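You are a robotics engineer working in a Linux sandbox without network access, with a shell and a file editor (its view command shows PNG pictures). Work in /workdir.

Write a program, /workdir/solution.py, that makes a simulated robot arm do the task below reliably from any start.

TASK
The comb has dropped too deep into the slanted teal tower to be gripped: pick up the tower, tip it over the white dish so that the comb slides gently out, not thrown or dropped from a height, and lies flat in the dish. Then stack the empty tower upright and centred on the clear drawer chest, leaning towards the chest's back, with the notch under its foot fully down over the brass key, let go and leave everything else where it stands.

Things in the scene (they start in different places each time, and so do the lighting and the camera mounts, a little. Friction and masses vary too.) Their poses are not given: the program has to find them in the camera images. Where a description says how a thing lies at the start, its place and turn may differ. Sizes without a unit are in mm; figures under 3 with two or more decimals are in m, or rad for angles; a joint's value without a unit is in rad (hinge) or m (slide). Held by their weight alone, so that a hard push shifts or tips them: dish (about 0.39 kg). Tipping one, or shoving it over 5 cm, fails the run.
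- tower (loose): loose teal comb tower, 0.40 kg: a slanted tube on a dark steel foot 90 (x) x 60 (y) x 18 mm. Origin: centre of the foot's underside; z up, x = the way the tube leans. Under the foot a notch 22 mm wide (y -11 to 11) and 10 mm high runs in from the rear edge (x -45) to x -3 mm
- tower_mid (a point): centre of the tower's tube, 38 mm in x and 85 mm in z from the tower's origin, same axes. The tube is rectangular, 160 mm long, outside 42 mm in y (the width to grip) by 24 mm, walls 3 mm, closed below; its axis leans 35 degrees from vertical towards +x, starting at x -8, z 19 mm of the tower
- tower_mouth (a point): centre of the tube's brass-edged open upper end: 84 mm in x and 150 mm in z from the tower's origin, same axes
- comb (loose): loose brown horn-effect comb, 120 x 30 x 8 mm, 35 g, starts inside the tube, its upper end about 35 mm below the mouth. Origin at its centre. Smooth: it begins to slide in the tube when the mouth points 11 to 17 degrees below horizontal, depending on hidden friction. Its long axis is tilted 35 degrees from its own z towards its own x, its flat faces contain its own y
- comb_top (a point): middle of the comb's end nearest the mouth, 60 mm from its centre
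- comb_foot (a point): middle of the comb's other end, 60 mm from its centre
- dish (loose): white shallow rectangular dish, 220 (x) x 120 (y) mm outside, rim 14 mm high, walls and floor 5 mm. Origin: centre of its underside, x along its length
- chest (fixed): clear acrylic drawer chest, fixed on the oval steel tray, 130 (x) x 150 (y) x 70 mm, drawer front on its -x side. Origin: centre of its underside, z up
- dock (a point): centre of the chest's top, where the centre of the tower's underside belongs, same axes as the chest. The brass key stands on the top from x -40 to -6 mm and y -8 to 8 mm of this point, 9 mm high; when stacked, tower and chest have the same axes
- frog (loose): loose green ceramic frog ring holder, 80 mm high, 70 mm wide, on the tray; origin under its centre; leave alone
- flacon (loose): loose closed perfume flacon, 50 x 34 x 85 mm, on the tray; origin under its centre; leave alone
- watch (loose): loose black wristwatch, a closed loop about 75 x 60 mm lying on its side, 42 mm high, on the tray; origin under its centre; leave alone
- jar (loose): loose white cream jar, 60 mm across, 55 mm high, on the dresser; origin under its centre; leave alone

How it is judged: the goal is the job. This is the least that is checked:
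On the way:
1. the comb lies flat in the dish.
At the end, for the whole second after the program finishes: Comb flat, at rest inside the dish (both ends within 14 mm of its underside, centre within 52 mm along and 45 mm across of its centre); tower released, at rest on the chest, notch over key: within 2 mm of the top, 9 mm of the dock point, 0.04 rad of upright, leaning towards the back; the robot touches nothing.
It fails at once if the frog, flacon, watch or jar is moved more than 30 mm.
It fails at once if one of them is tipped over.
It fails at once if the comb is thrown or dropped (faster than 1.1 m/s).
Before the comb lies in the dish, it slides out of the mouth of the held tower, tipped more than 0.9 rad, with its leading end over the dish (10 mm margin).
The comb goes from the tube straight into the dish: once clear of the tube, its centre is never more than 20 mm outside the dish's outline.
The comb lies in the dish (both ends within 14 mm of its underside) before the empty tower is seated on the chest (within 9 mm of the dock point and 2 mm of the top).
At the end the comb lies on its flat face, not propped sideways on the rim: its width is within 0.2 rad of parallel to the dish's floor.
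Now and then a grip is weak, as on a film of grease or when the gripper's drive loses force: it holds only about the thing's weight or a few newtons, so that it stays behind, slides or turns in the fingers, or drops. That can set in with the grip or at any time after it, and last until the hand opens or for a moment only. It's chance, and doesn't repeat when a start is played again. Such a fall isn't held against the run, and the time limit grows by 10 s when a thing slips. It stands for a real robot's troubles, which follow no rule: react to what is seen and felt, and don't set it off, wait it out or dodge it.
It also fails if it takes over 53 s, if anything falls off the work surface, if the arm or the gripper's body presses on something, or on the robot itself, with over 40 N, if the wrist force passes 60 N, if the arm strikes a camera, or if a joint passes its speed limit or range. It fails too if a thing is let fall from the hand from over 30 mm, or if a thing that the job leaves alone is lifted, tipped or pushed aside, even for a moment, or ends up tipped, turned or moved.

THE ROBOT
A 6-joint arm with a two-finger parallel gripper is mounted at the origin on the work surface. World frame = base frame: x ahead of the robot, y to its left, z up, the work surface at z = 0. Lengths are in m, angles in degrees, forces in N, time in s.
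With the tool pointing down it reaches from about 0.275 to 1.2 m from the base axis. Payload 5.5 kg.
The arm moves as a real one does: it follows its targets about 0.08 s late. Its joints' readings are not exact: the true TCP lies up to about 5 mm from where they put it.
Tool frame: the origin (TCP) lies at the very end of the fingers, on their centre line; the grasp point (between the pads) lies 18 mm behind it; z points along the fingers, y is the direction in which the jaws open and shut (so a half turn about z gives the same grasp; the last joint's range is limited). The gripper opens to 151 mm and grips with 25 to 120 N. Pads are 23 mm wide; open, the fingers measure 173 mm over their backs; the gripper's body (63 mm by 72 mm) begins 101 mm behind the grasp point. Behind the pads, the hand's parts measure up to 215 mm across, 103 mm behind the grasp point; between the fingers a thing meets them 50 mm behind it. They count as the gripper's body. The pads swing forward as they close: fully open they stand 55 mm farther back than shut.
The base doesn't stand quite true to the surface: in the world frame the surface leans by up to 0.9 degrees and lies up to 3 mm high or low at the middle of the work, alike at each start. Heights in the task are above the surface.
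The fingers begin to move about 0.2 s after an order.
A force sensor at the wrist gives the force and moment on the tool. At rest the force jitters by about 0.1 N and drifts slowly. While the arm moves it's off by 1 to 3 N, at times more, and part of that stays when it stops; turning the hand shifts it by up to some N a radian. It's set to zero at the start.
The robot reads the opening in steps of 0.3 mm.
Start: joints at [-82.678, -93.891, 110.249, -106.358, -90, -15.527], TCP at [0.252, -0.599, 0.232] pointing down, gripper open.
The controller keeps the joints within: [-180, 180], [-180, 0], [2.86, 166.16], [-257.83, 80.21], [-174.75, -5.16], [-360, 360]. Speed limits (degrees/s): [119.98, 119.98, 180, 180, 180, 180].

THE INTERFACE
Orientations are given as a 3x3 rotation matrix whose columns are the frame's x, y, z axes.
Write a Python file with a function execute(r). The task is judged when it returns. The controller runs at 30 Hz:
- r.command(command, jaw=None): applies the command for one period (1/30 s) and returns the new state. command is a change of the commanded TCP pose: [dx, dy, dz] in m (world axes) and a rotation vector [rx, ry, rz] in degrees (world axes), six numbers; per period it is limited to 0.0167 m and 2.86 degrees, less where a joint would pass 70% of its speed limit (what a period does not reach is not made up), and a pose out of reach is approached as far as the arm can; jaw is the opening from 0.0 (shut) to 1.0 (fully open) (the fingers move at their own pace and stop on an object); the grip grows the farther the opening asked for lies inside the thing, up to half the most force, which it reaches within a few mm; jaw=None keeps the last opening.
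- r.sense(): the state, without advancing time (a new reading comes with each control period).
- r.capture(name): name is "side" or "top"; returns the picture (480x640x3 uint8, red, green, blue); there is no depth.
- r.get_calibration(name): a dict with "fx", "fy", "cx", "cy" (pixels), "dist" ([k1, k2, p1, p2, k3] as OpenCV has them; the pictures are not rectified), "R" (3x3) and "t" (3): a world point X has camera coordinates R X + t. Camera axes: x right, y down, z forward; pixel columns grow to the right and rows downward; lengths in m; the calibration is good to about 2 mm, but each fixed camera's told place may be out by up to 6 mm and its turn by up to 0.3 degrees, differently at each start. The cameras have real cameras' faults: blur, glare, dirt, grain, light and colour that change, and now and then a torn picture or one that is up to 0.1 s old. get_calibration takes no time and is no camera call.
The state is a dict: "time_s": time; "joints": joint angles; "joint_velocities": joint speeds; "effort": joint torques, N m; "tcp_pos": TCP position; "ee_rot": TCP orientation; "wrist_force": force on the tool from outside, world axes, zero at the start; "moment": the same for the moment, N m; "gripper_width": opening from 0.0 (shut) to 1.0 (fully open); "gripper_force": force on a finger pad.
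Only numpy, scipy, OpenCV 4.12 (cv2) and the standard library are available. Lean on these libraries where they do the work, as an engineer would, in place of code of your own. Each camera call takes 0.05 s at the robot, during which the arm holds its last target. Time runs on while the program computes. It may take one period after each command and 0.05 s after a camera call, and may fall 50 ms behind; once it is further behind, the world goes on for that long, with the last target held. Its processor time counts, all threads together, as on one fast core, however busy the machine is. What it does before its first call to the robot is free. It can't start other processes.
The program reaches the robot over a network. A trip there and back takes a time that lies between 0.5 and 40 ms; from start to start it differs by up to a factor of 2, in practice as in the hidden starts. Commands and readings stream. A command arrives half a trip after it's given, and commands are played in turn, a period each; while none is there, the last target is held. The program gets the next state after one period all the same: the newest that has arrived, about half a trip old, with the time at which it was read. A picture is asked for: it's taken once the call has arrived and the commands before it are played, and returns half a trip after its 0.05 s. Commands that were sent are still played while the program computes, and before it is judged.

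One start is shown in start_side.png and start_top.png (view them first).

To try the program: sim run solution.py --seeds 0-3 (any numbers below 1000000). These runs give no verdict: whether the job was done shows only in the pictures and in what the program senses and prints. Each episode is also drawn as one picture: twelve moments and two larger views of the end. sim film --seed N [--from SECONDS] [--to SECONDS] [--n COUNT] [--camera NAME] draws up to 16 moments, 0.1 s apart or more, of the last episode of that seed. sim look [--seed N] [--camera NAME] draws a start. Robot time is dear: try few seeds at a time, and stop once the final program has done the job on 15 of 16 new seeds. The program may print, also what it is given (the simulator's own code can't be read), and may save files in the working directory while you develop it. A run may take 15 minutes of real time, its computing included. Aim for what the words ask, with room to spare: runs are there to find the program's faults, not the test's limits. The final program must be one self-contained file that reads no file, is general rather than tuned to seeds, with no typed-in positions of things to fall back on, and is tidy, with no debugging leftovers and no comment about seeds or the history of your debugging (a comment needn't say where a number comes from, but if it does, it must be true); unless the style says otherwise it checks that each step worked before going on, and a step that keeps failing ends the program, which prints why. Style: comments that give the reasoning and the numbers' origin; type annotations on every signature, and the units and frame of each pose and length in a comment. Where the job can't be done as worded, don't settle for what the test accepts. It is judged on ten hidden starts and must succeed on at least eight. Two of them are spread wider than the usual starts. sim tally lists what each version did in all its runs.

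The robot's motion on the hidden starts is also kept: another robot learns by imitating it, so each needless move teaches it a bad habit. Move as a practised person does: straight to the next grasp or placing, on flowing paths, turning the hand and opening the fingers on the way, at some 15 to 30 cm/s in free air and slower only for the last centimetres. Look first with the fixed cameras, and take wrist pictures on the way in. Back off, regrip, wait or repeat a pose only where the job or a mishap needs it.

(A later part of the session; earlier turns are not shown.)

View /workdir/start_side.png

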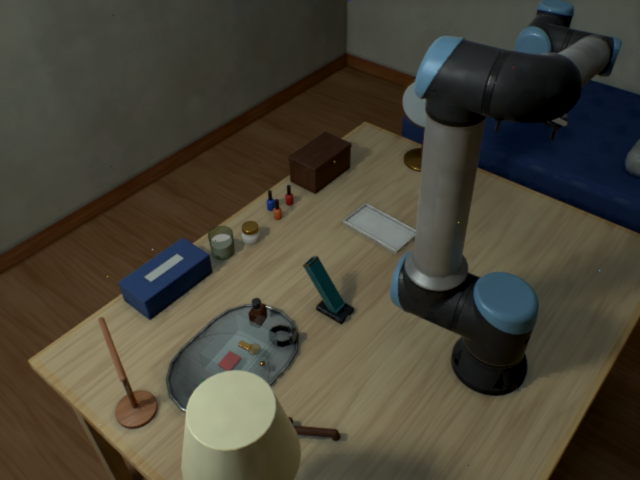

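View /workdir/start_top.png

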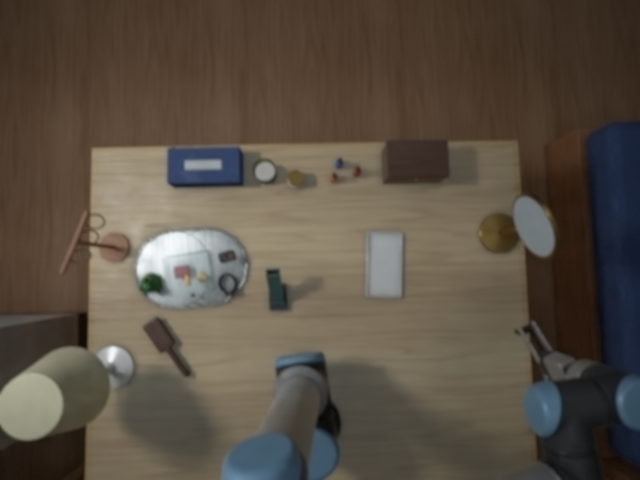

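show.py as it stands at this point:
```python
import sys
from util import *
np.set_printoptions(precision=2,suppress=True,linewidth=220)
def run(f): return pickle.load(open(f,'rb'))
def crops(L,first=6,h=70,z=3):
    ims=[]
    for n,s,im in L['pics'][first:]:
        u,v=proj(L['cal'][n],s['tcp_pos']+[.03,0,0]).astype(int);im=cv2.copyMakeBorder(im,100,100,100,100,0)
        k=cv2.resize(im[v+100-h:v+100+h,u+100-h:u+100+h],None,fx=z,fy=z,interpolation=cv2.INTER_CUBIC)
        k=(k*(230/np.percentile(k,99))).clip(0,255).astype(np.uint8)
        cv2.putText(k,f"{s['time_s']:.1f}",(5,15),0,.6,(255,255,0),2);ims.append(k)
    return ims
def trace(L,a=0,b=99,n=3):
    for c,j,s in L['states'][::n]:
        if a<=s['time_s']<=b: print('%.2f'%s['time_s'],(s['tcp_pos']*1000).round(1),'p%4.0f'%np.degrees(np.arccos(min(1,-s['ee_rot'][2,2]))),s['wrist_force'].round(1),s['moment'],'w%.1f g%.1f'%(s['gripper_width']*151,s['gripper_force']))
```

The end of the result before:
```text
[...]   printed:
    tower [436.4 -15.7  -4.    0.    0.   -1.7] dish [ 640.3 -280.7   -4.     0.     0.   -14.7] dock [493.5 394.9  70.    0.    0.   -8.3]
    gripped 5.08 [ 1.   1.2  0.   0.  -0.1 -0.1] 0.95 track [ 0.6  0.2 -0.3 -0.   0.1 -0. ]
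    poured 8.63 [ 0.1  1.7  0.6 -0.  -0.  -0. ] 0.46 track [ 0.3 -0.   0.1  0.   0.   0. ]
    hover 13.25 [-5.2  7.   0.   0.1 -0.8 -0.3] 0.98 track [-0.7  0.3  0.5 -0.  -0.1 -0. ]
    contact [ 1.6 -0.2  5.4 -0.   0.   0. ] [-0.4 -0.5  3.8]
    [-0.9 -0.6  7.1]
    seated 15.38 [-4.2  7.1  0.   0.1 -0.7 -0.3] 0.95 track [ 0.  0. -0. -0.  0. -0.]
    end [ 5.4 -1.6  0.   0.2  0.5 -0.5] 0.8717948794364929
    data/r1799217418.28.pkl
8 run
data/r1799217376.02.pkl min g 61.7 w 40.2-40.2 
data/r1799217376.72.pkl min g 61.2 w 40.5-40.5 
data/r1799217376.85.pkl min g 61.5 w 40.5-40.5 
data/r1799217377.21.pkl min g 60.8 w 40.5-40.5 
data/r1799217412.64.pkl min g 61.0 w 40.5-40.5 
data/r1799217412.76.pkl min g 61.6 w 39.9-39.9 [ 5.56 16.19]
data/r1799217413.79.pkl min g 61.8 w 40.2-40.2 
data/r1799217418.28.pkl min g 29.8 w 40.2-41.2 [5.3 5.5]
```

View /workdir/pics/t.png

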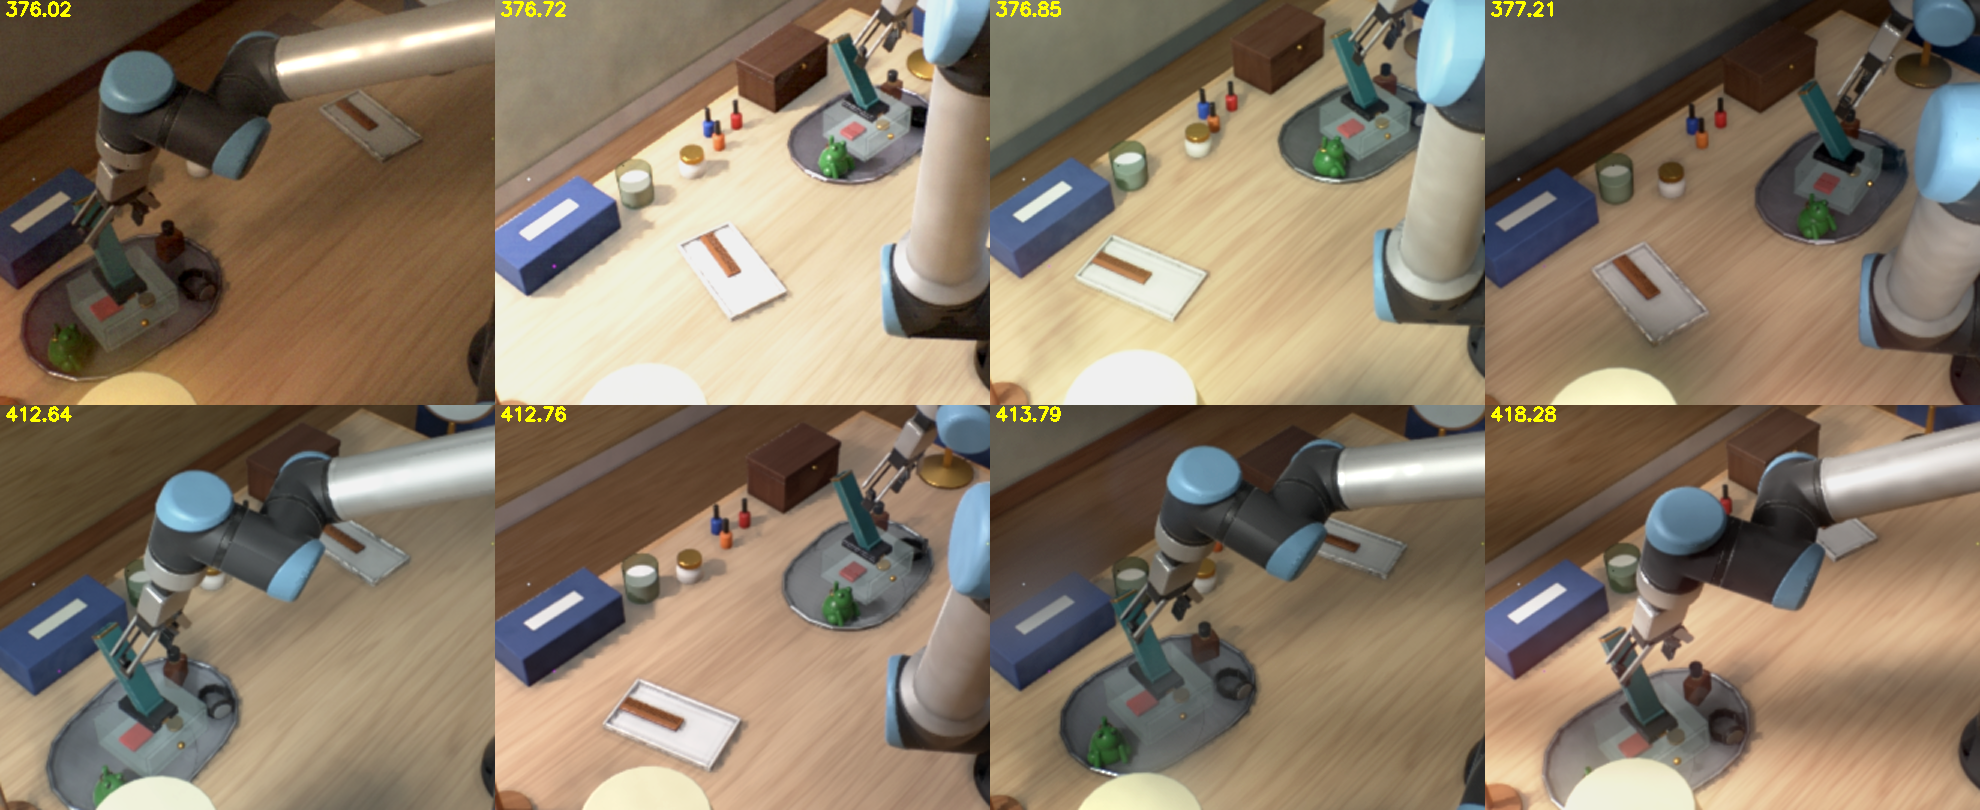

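```bash
cd /workdir; python3 -c "
from show import *
L=run('data/r1799217418.28.pkl');trace(L,4.55,6,1);print();trace(L,13,15.5,6)
ims=[]
for f in ['data/r1799217418.28.pkl','data/r1799217376.02.pkl','data/r1799217412.64.pkl']:
  c=crops(run(f),h=55);ims+=c[:6]+c[8:]
save('t',tile(ims,6))"
```

View /workdir/pics/t.png

```text
4.55 [457.4 -16.3  35.3] p  20 [ 0.2 -0.   0.3] [ 0.01  1.09 -0.  ] w72.1 g0.0
4.58 [457.5 -16.3  35.3] p  20 [ 0.1 -0.3  0.2] [ 0.01  1.09 -0.  ] w72.1 g0.0
4.62 [457.5 -16.3  35.4] p  20 [0.1 0.  0.2] [0.01 1.08 0.  ] w72.1 g0.0
4.65 [457.5 -16.3  35.4] p  20 [ 0.2 -0.1  0. ] [0.01 1.08 0.  ] w69.5 g0.0
4.68 [457.5 -16.3  35.4] p  20 [0.4 0.  0. ] [0.01 1.09 0.  ] w64.3 g0.0
4.72 [457.5 -16.3  35.4] p  20 [0.2 0.1 0.1] [ 0.02  1.09 -0.  ] w59.1 g0.0
4.75 [457.5 -16.3  35.4] p  20 [0.4 0.2 0.2] [0.02 1.08 0.  ] w53.7 g0.0
4.78 [457.5 -16.3  35.4] p  20 [ 0.4 -0.2 -0. ] [ 0.02  1.1  -0.  ] w48.2 g0.0
4.82 [457.5 -16.4  35.4] p  20 [-0.7 -8.8  3.6] [-2.14  0.77 -0.75] w43.1 g1.3
4.85 [458.  -16.6  36. ] p  20 [ 3.7 -2.   1. ] [-0.43  0.24 -0.15] w40.5 g62.1
4.88 [457.9 -16.6  35.9] p  20 [ 1.3 -0.5  4.5] [-0.14  0.14 -0.05] w40.5 g62.8
4.92 [457.9 -16.6  35.9] p  20 [ 1.1 -0.5  3.7] [-0.13  0.31 -0.05] w40.5 g62.8
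4.95 [457.9 -16.6  35.9] p  20 [ 1.  -0.6  3.7] [-0.14  0.29 -0.06] w40.5 g62.8
4.98 [457.9 -16.6  35.9] p  20 [ 1.2 -0.5  3.7] [-0.14  0.29 -0.05] w40.5 g62.8
5.02 [457.9 -16.6  35.9] p  20 [ 0.2 -0.2  4.2] [-0.05  0.44 -0.01] w40.5 g63.0
5.05 [457.9 -16.6  35.9] p  20 [ 0.8 -0.4  3.4] [-0.16  0.45 -0.02] w40.5 g62.9
5.08 [457.9 -16.6  35.9] p  20 [ 0.8 -0.6  4. ] [-0.16  0.42 -0.04] w40.5 g62.9
5.30 [457.7 -16.5  35.7] p  20 [ 1.1 -0.5  1.6] [-0.19  0.55 -0.07] w41.2 g31.1
5.33 [457.7 -16.5  35.7] p  20 [ 1.3 -0.7  1.4] [-0.2   0.53 -0.07] w41.2 g31.1
5.37 [457.7 -16.5  35.7] p  20 [ 1.2 -0.6  0.9] [-0.18  0.65 -0.07] w41.2 g31.1
5.40 [457.6 -16.4  35.7] p  20 [ 1.1 -0.4 -1.2] [-0.1   1.03 -0.04] w41.2 g30.9
5.43 [457.4 -16.3  35.9] p  20 [ 0.3 -0.3 -3. ] [-0.04  1.38 -0.01] w41.2 g30.7
5.47 [457.2 -16.2  36.5] p  20 [ 0.2 -0.1 -3.7] [-0.03  1.4  -0.02] w41.2 g30.5
5.50 [457.1 -16.1  37.7] p  20 [ 0.5 -0.1 -3.8] [-0.06  1.4  -0.03] w41.2 g29.8
5.53 [457.  -16.1  39.6] p  20 [ 0.9  0.7 -6.5] [0.13 1.55 0.04] w40.2 g66.4
5.57 [456.8 -16.   42.1] p  20 [ 0.4  0.3 -7. ] [0.07 1.71 0.02] w40.2 g66.5
5.60 [456.7 -15.9  45.5] p  20 [-0.4 -0.1 -6.3] [0.05 1.84 0.01] w40.2 g66.5
5.63 [456.7 -15.9  49.6] p  20 [-0.3  0.6 -6.2] [0.05 1.82 0.01] w40.2 g66.5
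5.67 [456.7 -16.1  54.2] p  20 [-0.6  0.3 -6.3] [0.1  1.8  0.02] w40.2 g66.5
5.70 [456.8 -16.4  59.2] p  20 [-1.3  0.1 -5.6] [0.23 1.82 0.08] w40.2 g66.5
5.73 [456.9 -17.2  64.3] p  20 [-2.   1.  -4.7] [0.37 1.85 0.12] w40.2 g66.6
5.77 [457.  -18.9  69.1] p  19 [-2.   1.1 -4.3] [0.47 1.83 0.15] w40.2 g66.6
5.80 [457.3 -21.6  73.5] p  19 [-1.8  1.5 -3.5] [0.48 1.74 0.16] w40.2 g66.6
5.83 [457.8 -25.3  76.9] p  18 [-1.7  1.5 -2.9] [0.44 1.62 0.13] w40.2 g66.6
5.87 [458.4 -29.9  79.2] p  17 [-0.8  1.1 -1.9] [0.33 1.47 0.1 ] w40.2 g66.6
5.90 [459.  -35.1  80.3] p  16 [-0.2  1.2 -2.4] [0.17 1.3  0.05] w40.2 g66.6
5.93 [459.8 -40.7  80.4] p  14 [ 0.3  0.6 -3. ] [0.07 1.19 0.02] w40.2 g66.6
5.97 [460.5 -46.4  79.9] p  13 [-0.3  0.1 -4.5] [0.01 1.11 0.01] w40.2 g66.6
6.00 [461.2 -52.1  79.2] p  12 [ 0.   0.1 -4.9] [-0.01  1.02  0.01] w40.2 g66.6

13.18 [515.8 391.3 128.6] p  20 [ 0.2  0.4 -4.3] [0.19 1.62 0.01] w40.2 g66.9
13.57 [516.  391.2 128.7] p  20 [-0.2  0.5 -4.2] [0.25 1.63 0.03] w40.2 g66.9
13.78 [518.2 387.1 125. ] p  20 [-0.   0.3 -4.4] [0.18 1.61 0.  ] w40.2 g66.9
13.97 [519.9 383.7 121.8] p  20 [ 0.3  0.  -4.5] [ 0.16  1.62 -0.  ] w40.2 g66.9
14.18 [520.  383.7 121.4] p  20 [ 0.   0.2 -4.3] [0.19 1.6  0.01] w40.2 g66.9
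14.38 [520.  383.7 119.9] p  20 [-0.2  0.2 -4.4] [0.19 1.62 0.01] w40.2 g66.9
14.57 [520.  383.7 118.4] p  20 [-0.1 -0.2 -4.1] [ 0.19  1.62 -0.  ] w40.2 g66.9
14.78 [520.  383.7 116.9] p  20 [ 0.1  0.1 -4.2] [0.19 1.62 0.01] w40.2 g66.9
14.97 [520.  383.7 115.4] p  20 [ 0.3  0.1 -4.1] [0.19 1.62 0.  ] w40.2 g66.9
15.18 [520.4 383.8 114.5] p  20 [-0.5 -0.9  2.4] [-0.45  1.37 -0.08] w40.2 g67.5
15.38 [520.5 383.8 114.4] p  20 [-0.6 -0.7  2.3] [-0.37  1.49 -0.08] w40.2 g67.5
```

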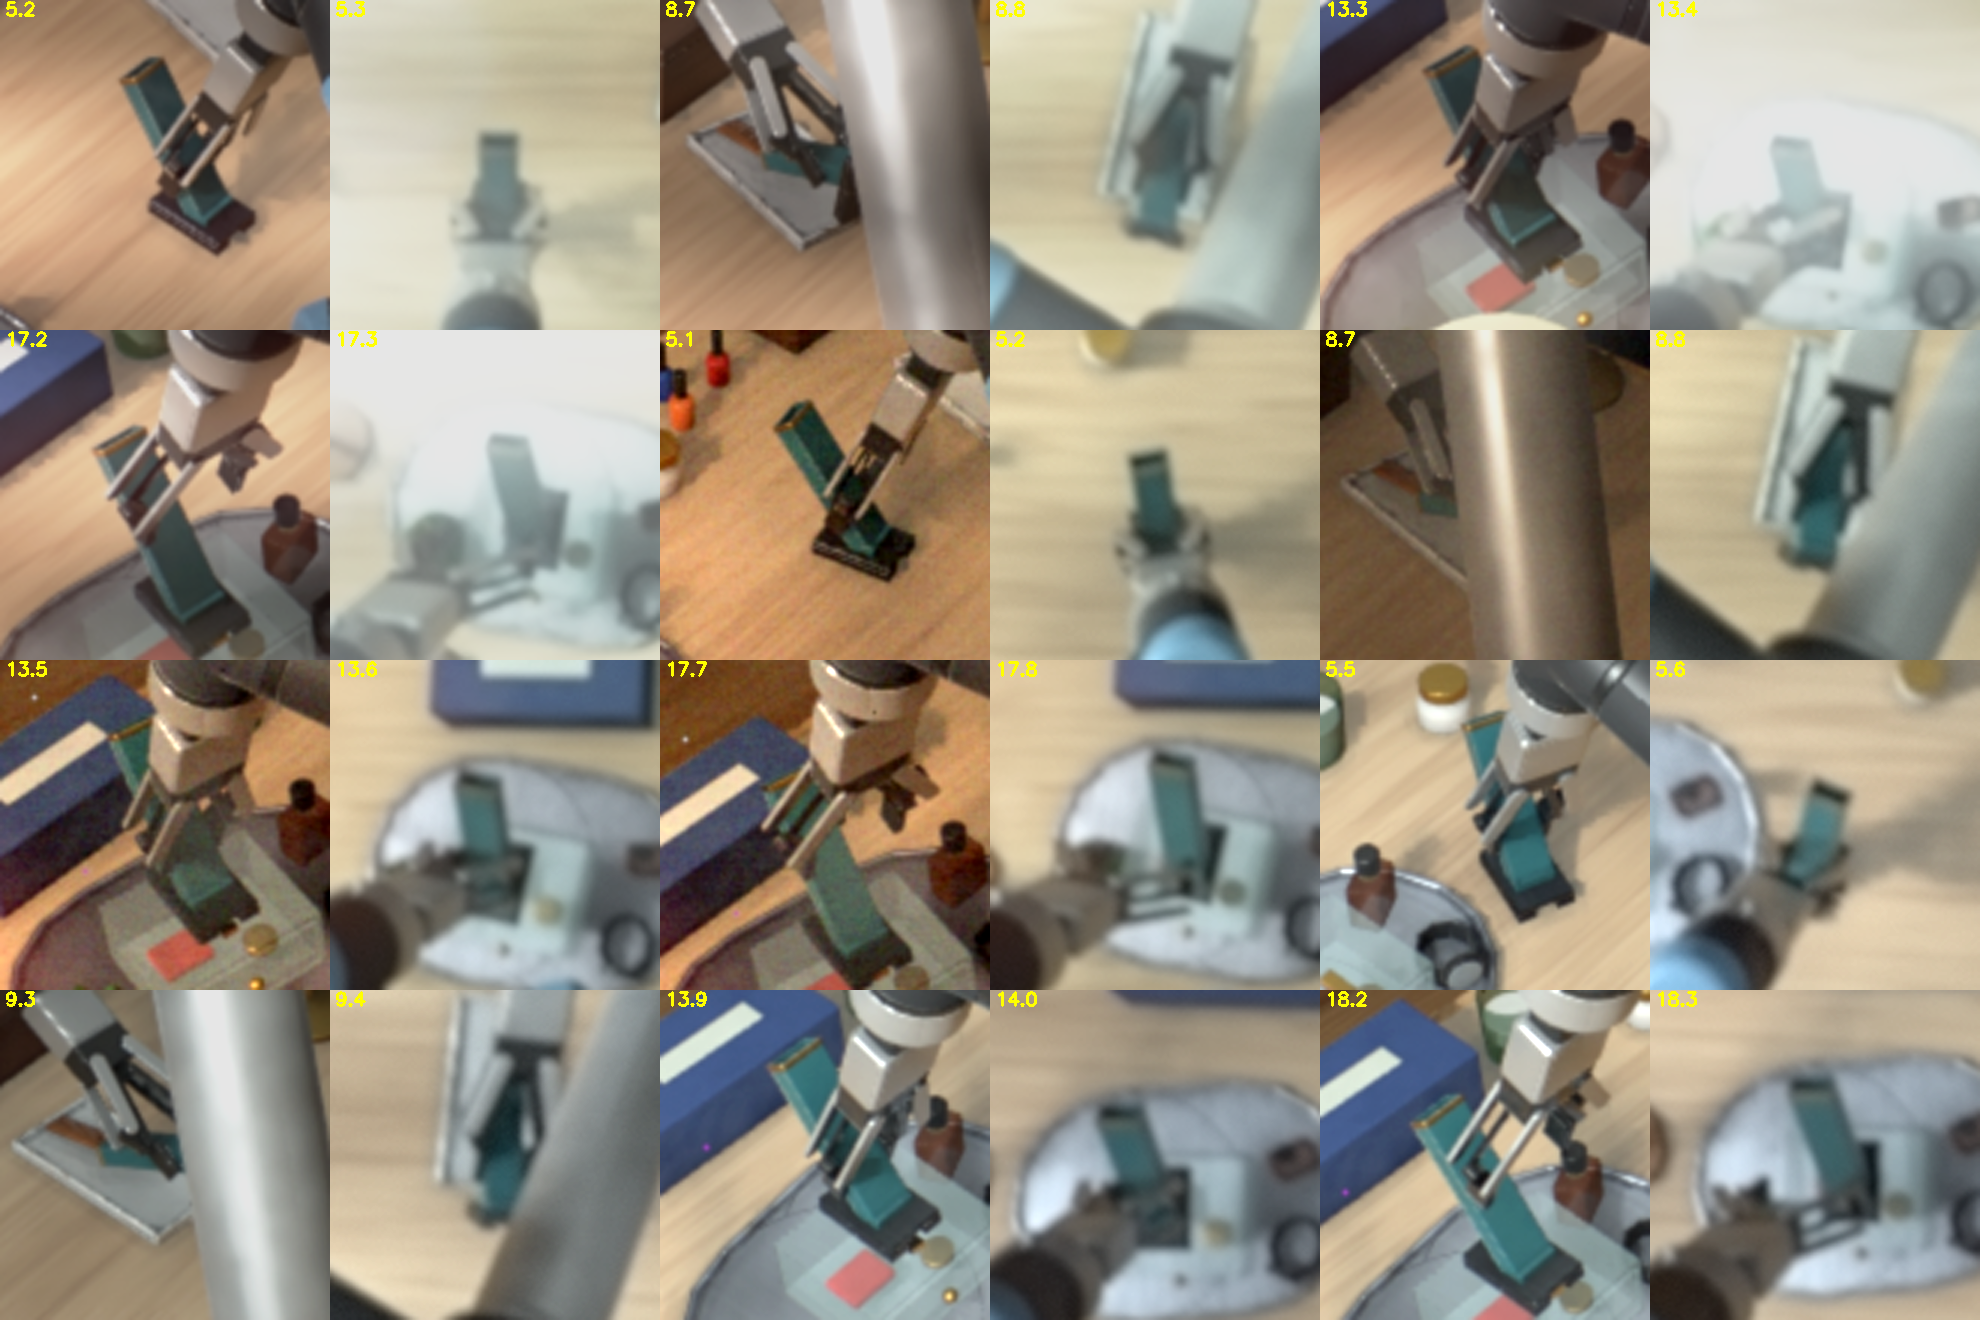

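```bash
cd /workdir; cat v.py m.py > vm.py; cat > t5.py <<'E'
from show import *
from vm import *
def f(T): return np.r_[T[:3,3]*1000, np.degrees(Rotation.from_matrix(T[:3,:3]).as_rotvec())]
np.set_printoptions(precision=1)
ims=[]
for fn in sorted(glob.glob('data/r*'))[:9]:
    L=run(fn);P=L['pics'];cal=L['cal']
    side,top=make_view(cal['side'],[p[2] for p in P[:3]]),make_view(cal['top'],[p[2] for p in P[3:6]])
    side,b,tw,di,ch=survey(side,top);dock=ch[0][0]
    def H(s): T=np.eye(4);T[:3,:3]=s['ee_rot'];T[:3,3]=s['tcp_pos'];return T
    dz=(H(P[12][1])@TOWER_IN_HAND)[2,3]-dock[2,3]
    print(fn[-10:],'contact dz %.1f'%(dz*1000))
    key=pose(KEY.mean(0)*[1,1,0]+[0.01,0,0])
    def tr(o,k=np.eye(4)): return pose((o[1][0]@k)[:3,3]-(o[0][0]@k)[:3,3])
    for name,sh in(('chest',tr(ch,key)),('tower',tr(tw)),('both',blend(tr(tw),tr(ch,key),.6))):
        tp=top.anchored(sh,np.eye(4))
        V=[replace(make_view(cal[P[i][0]],[P[i][2]]),from_world=v.from_world) for i,v in((10,side),(11,tp))]
        h=H(P[10][1]);want=h@TOWER_IN_HAND
        seen,sup=fit_outline(V,DARK,TOWER,want,(.008,.008,.008,.005,.02,.01),[apply(h,k) for k in HAND])
        e=f(np.linalg.inv(want)@seen)
        s1,sup1=fit_outline(V[:1],DARK,TOWER,pose((0,0,-dz))@want,(.008,.008,0,.005,.02,.01),[apply(h,k) for k in HAND])
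        print('   ',name,e,'err vs side+contact',e[:3]-f(np.linalg.inv(want)@s1)[:3],'%.2f %.2f'%(sup,sup1))
    dish=di[0][0]
    for v in V:
        g=np.stack(np.meshgrid(np.arange(-.12,.12,.002),np.arange(-.07,.07,.002),[.01],indexing='ij'),-1)[:,:,0]
        im=sample(v.image,v.project(apply(dish,g)));fl=np.percentile(im[15:-15,15:-15].reshape(-1,3),70,axis=0);n=im/fl
        br=(n[...,0]-n[...,2])/(n[...,0]+n[...,2]+.1)
        ims+=[cv2.resize(np.hstack([im.clip(0,255),np.repeat((br*600).clip(0,255)[...,None],3,2)]).astype(np.uint8),None,fx=2,fy=2)]
save('t',tile(ims,6))
E
python3 t5.py
```

View /workdir/pics/t.png

```text
303.55.pkl contact dz 0.1
    chest [ 3.6 -6.3 -0.5  0.1 -1.3 -0.2] err vs side+contact [ 0.3 -0.7 -0.4] 0.81 0.89
    tower [ 3.2 -4.6  0.8  0.1 -1.  -0.2] err vs side+contact [-0.1  1.   0.9] 0.81 0.89
    both [ 3.5 -5.6  0.1  0.1 -1.2 -0.2] err vs side+contact [0.2 0.  0.2] 0.83 0.89
376.02.pkl contact dz 2.3
    chest [-2.7  2.3 -4.8  0.1 -0.4 -0.3] err vs side+contact [ 0.3 -1.1 -2.5] 0.96 0.84
    tower [-2.6  3.9 -1.4 -0.1 -0.1  0.2] err vs side+contact [0.3 0.5 0.9] 0.88 0.84
    both [-2.3  3.  -3.3  0.1 -0.3 -0.1] err vs side+contact [ 0.6 -0.4 -1. ] 0.94 0.84
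376.72.pkl contact dz -0.3
    chest [ 0.7  1.6 -0.6  0.  -0.7 -0.1] err vs side+contact [ 1.  -0.9 -1. ] 0.77 0.88
    tower [ 1.6  0.2 -1.8  0.  -0.8 -0.1] err vs side+contact [ 1.9 -2.3 -2.2] 0.79 0.88
    both [ 1.1  0.8 -1.3  0.  -0.7 -0.1] err vs side+contact [ 1.4 -1.7 -1.7] 0.77 0.88
376.85.pkl contact dz 0.3
    chest [ 2.7  1.2 -1.4  0.  -0.3 -0.1] err vs side+contact [ 1.1 -1.  -1.1] 0.77 0.89
    tower [ 3.7 -0.3 -2.9  0.1 -0.2 -0.2] err vs side+contact [ 2.1 -2.5 -2.5] 0.74 0.89
    both [ 3.1  0.8 -1.9  0.  -0.2 -0.1] err vs side+contact [ 1.4 -1.4 -1.5] 0.72 0.89
377.21.pkl contact dz 0.6
    chest [ 0.4 -5.1 -0.8  0.1 -1.5 -0.2] err vs side+contact [ 0.1 -0.3 -0.2] 0.88 0.85
    tower [ 0.6 -4.9 -0.5  0.1 -1.3 -0.3] err vs side+contact [ 0.3 -0.1  0. ] 0.87 0.85
    both [ 0.5 -5.  -0.6  0.1 -1.4 -0.3] err vs side+contact [ 0.2 -0.2 -0. ] 0.87 0.85
412.64.pkl contact dz 1.6
    chest [ 1.2  2.8 -3.4  0.  -1.  -0.1] err vs side+contact [ 0.5 -0.9 -1.9] 0.81 0.63
    tower [ 0.2  4.  -0.8  0.  -0.9 -0.1] err vs side+contact [-0.6  0.4  0.7] 0.77 0.63
    both [ 0.9  3.2 -2.5  0.  -1.  -0. ] err vs side+contact [ 0.2 -0.4 -0.9] 0.79 0.63
412.76.pkl contact dz -0.6
    chest [ 2.6  4.3 -2.4  0.  -0.3  0.1] err vs side+contact [ 2.2 -2.9 -3. ] 0.84 0.82
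    tower [ 5.  -0.1 -6.9  0.1 -0.8  0. ] err vs side+contact [ 4.6 -7.3 -7.5] 0.85 0.82
    both [ 3.6  2.5 -4.3  0.  -0.5  0. ] err vs side+contact [ 3.2 -4.7 -4.9] 0.84 0.82
413.79.pkl contact dz 1.9
    chest [ 1.3  1.7 -3.9  0.1 -0.5 -0.4] err vs side+contact [ 1.2 -1.1 -2. ] 0.83 0.80
    tower [-1.8  4.1  0.8  0.1 -0.5 -0.2] err vs side+contact [-2.   1.3  2.7] 0.88 0.80
    both [-0.   2.6 -2.   0.1 -0.5 -0.3] err vs side+contact [-0.2 -0.2 -0.1] 0.87 0.80
418.28.pkl contact dz 5.0
    chest [-0.1  4.5 -6.7  0.2 -0.6 -0.5] err vs side+contact [ 0.8 -0.7 -1.6] 0.95 0.98
    tower [-2.   5.8 -3.5  0.1 -0.9 -0.4] err vs side+contact [-1.1  0.5  1.6] 0.99 0.98
    both [-0.9  5.  -5.4  0.2 -0.8 -0.5] err vs side+contact [ 0.  -0.2 -0.3] 0.98 0.98
```

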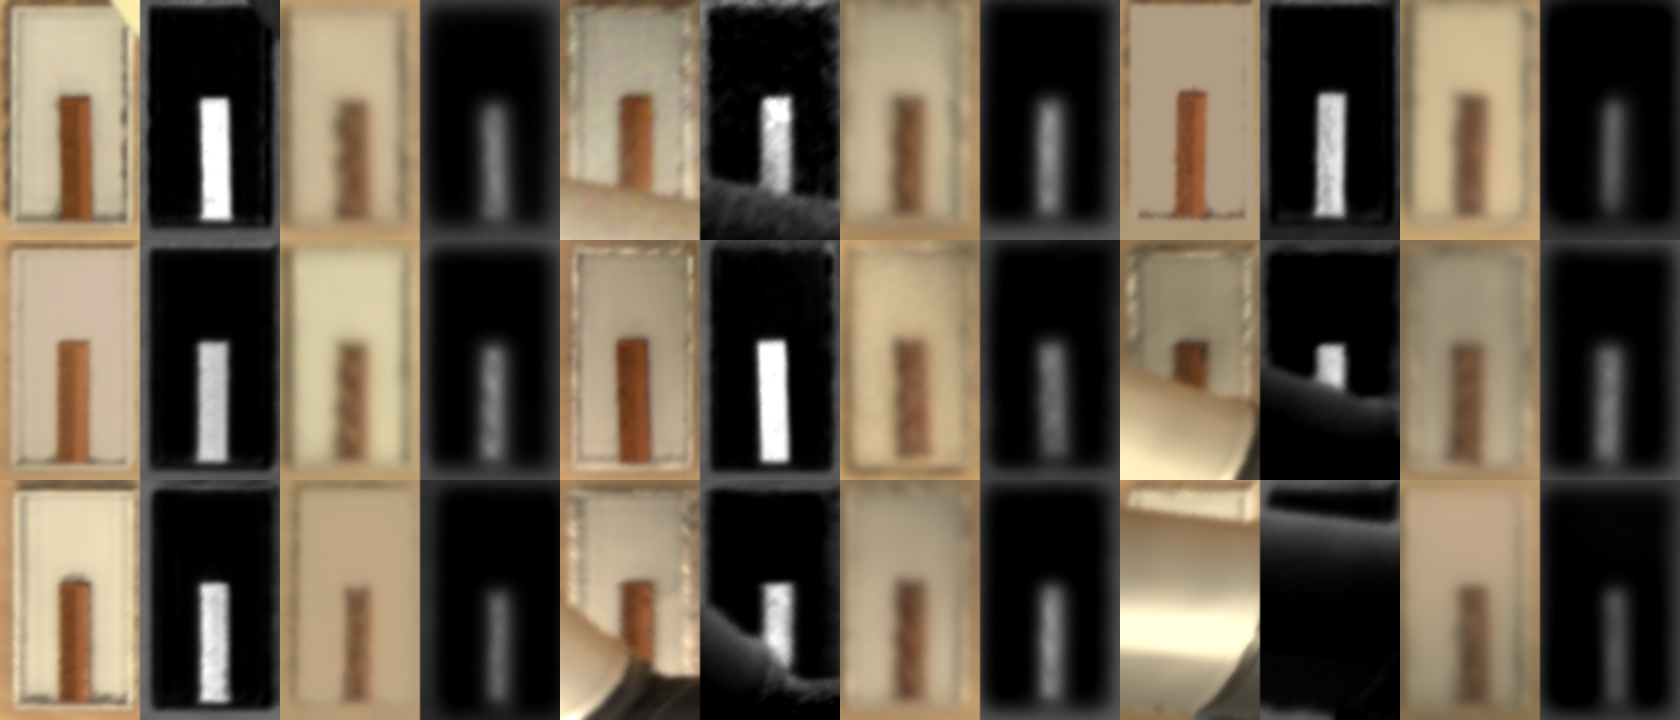

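```bash
cd /workdir; python3 -c "
from show import *
ims=[];n=0
sets=[d[k] for d in load() for k in('side','top')]+[[p[2] for p in run(f)['pics'][i:i+3]] for f in sorted(glob.glob('data/r*')) for i in (0,3)]
for S in sets:
  m=np.median(S,0)
  for im in S:
    n+=1;e=cv2.GaussianBlur((im-m).mean(2),(0,0),1.5)
    if np.percentile(abs(e),99.5)>9: ims+=[im,np.repeat((128+e*3).clip(0,255).astype(np.uint8)[...,None],3,2)]
print(n,len(ims)//2);save('t',tile([cv2.resize(i,None,fx=.6,fy=.6) for i in ims[:16]],4))
for f in sorted(glob.glob('data/r*')):
  L=run(f);S=[s for c,j,s in L['states'] if s['ee_rot'][2,2]>-.7 and j==0];F=np.array([s['wrist_force'] for s in S]);print(F.min(0),F.max(0))
"
```

View /workdir/pics/t.png

```text
174 36
[-1.9  -0.82 -8.02] [ 1.16  2.31 -2.2 ]
[-0.56 -1.98 -7.05] [ 1.94  0.76 -3.4 ]
[-0.69 -1.71 -6.13] [ 2.49  1.31 -1.59]
[-1.27 -0.16 -8.11] [ 1.38  1.69 -3.31]
[-1.42 -0.62 -6.1 ] [ 0.87  1.63 -2.8 ]
[-0.42 -1.85 -8.58] [ 2.35  0.95 -3.07]
[-1.1  -0.31 -6.96] [ 0.6   1.9  -3.54]
[-1.12 -2.76 -6.19] [ 1.05  0.07 -2.29]
[-0.35 -2.25 -7.59] [ 2.29  0.46 -3.21]
```

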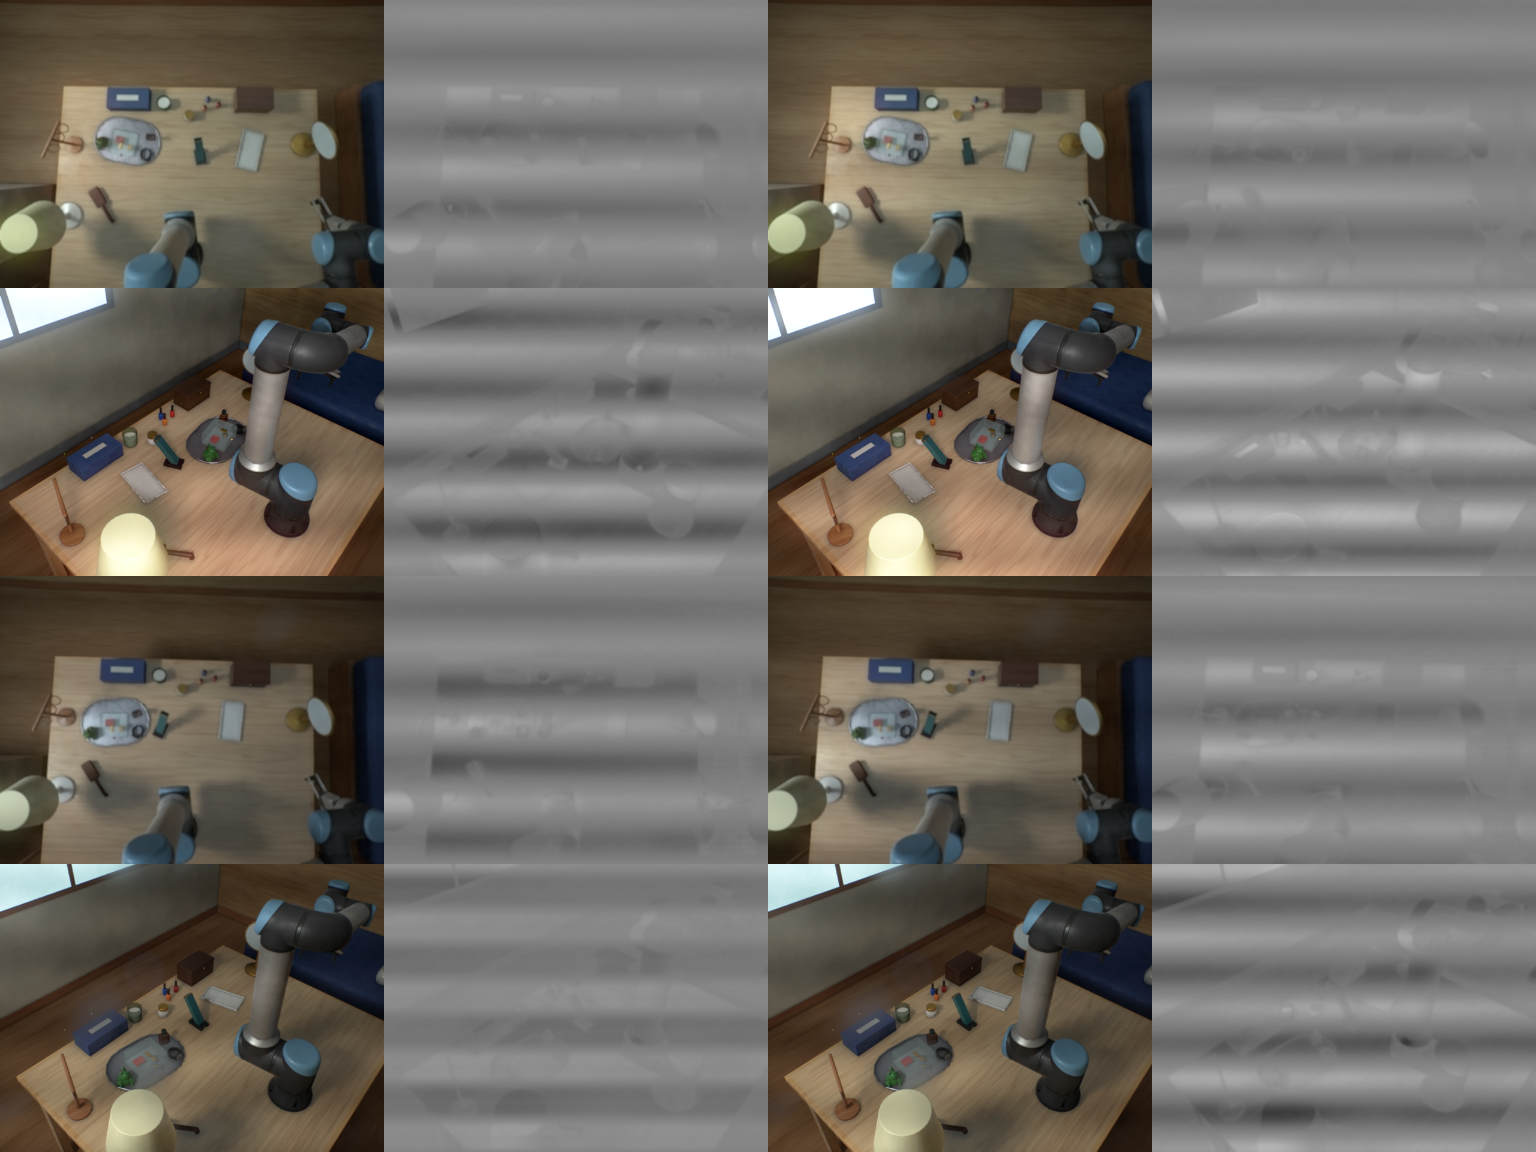

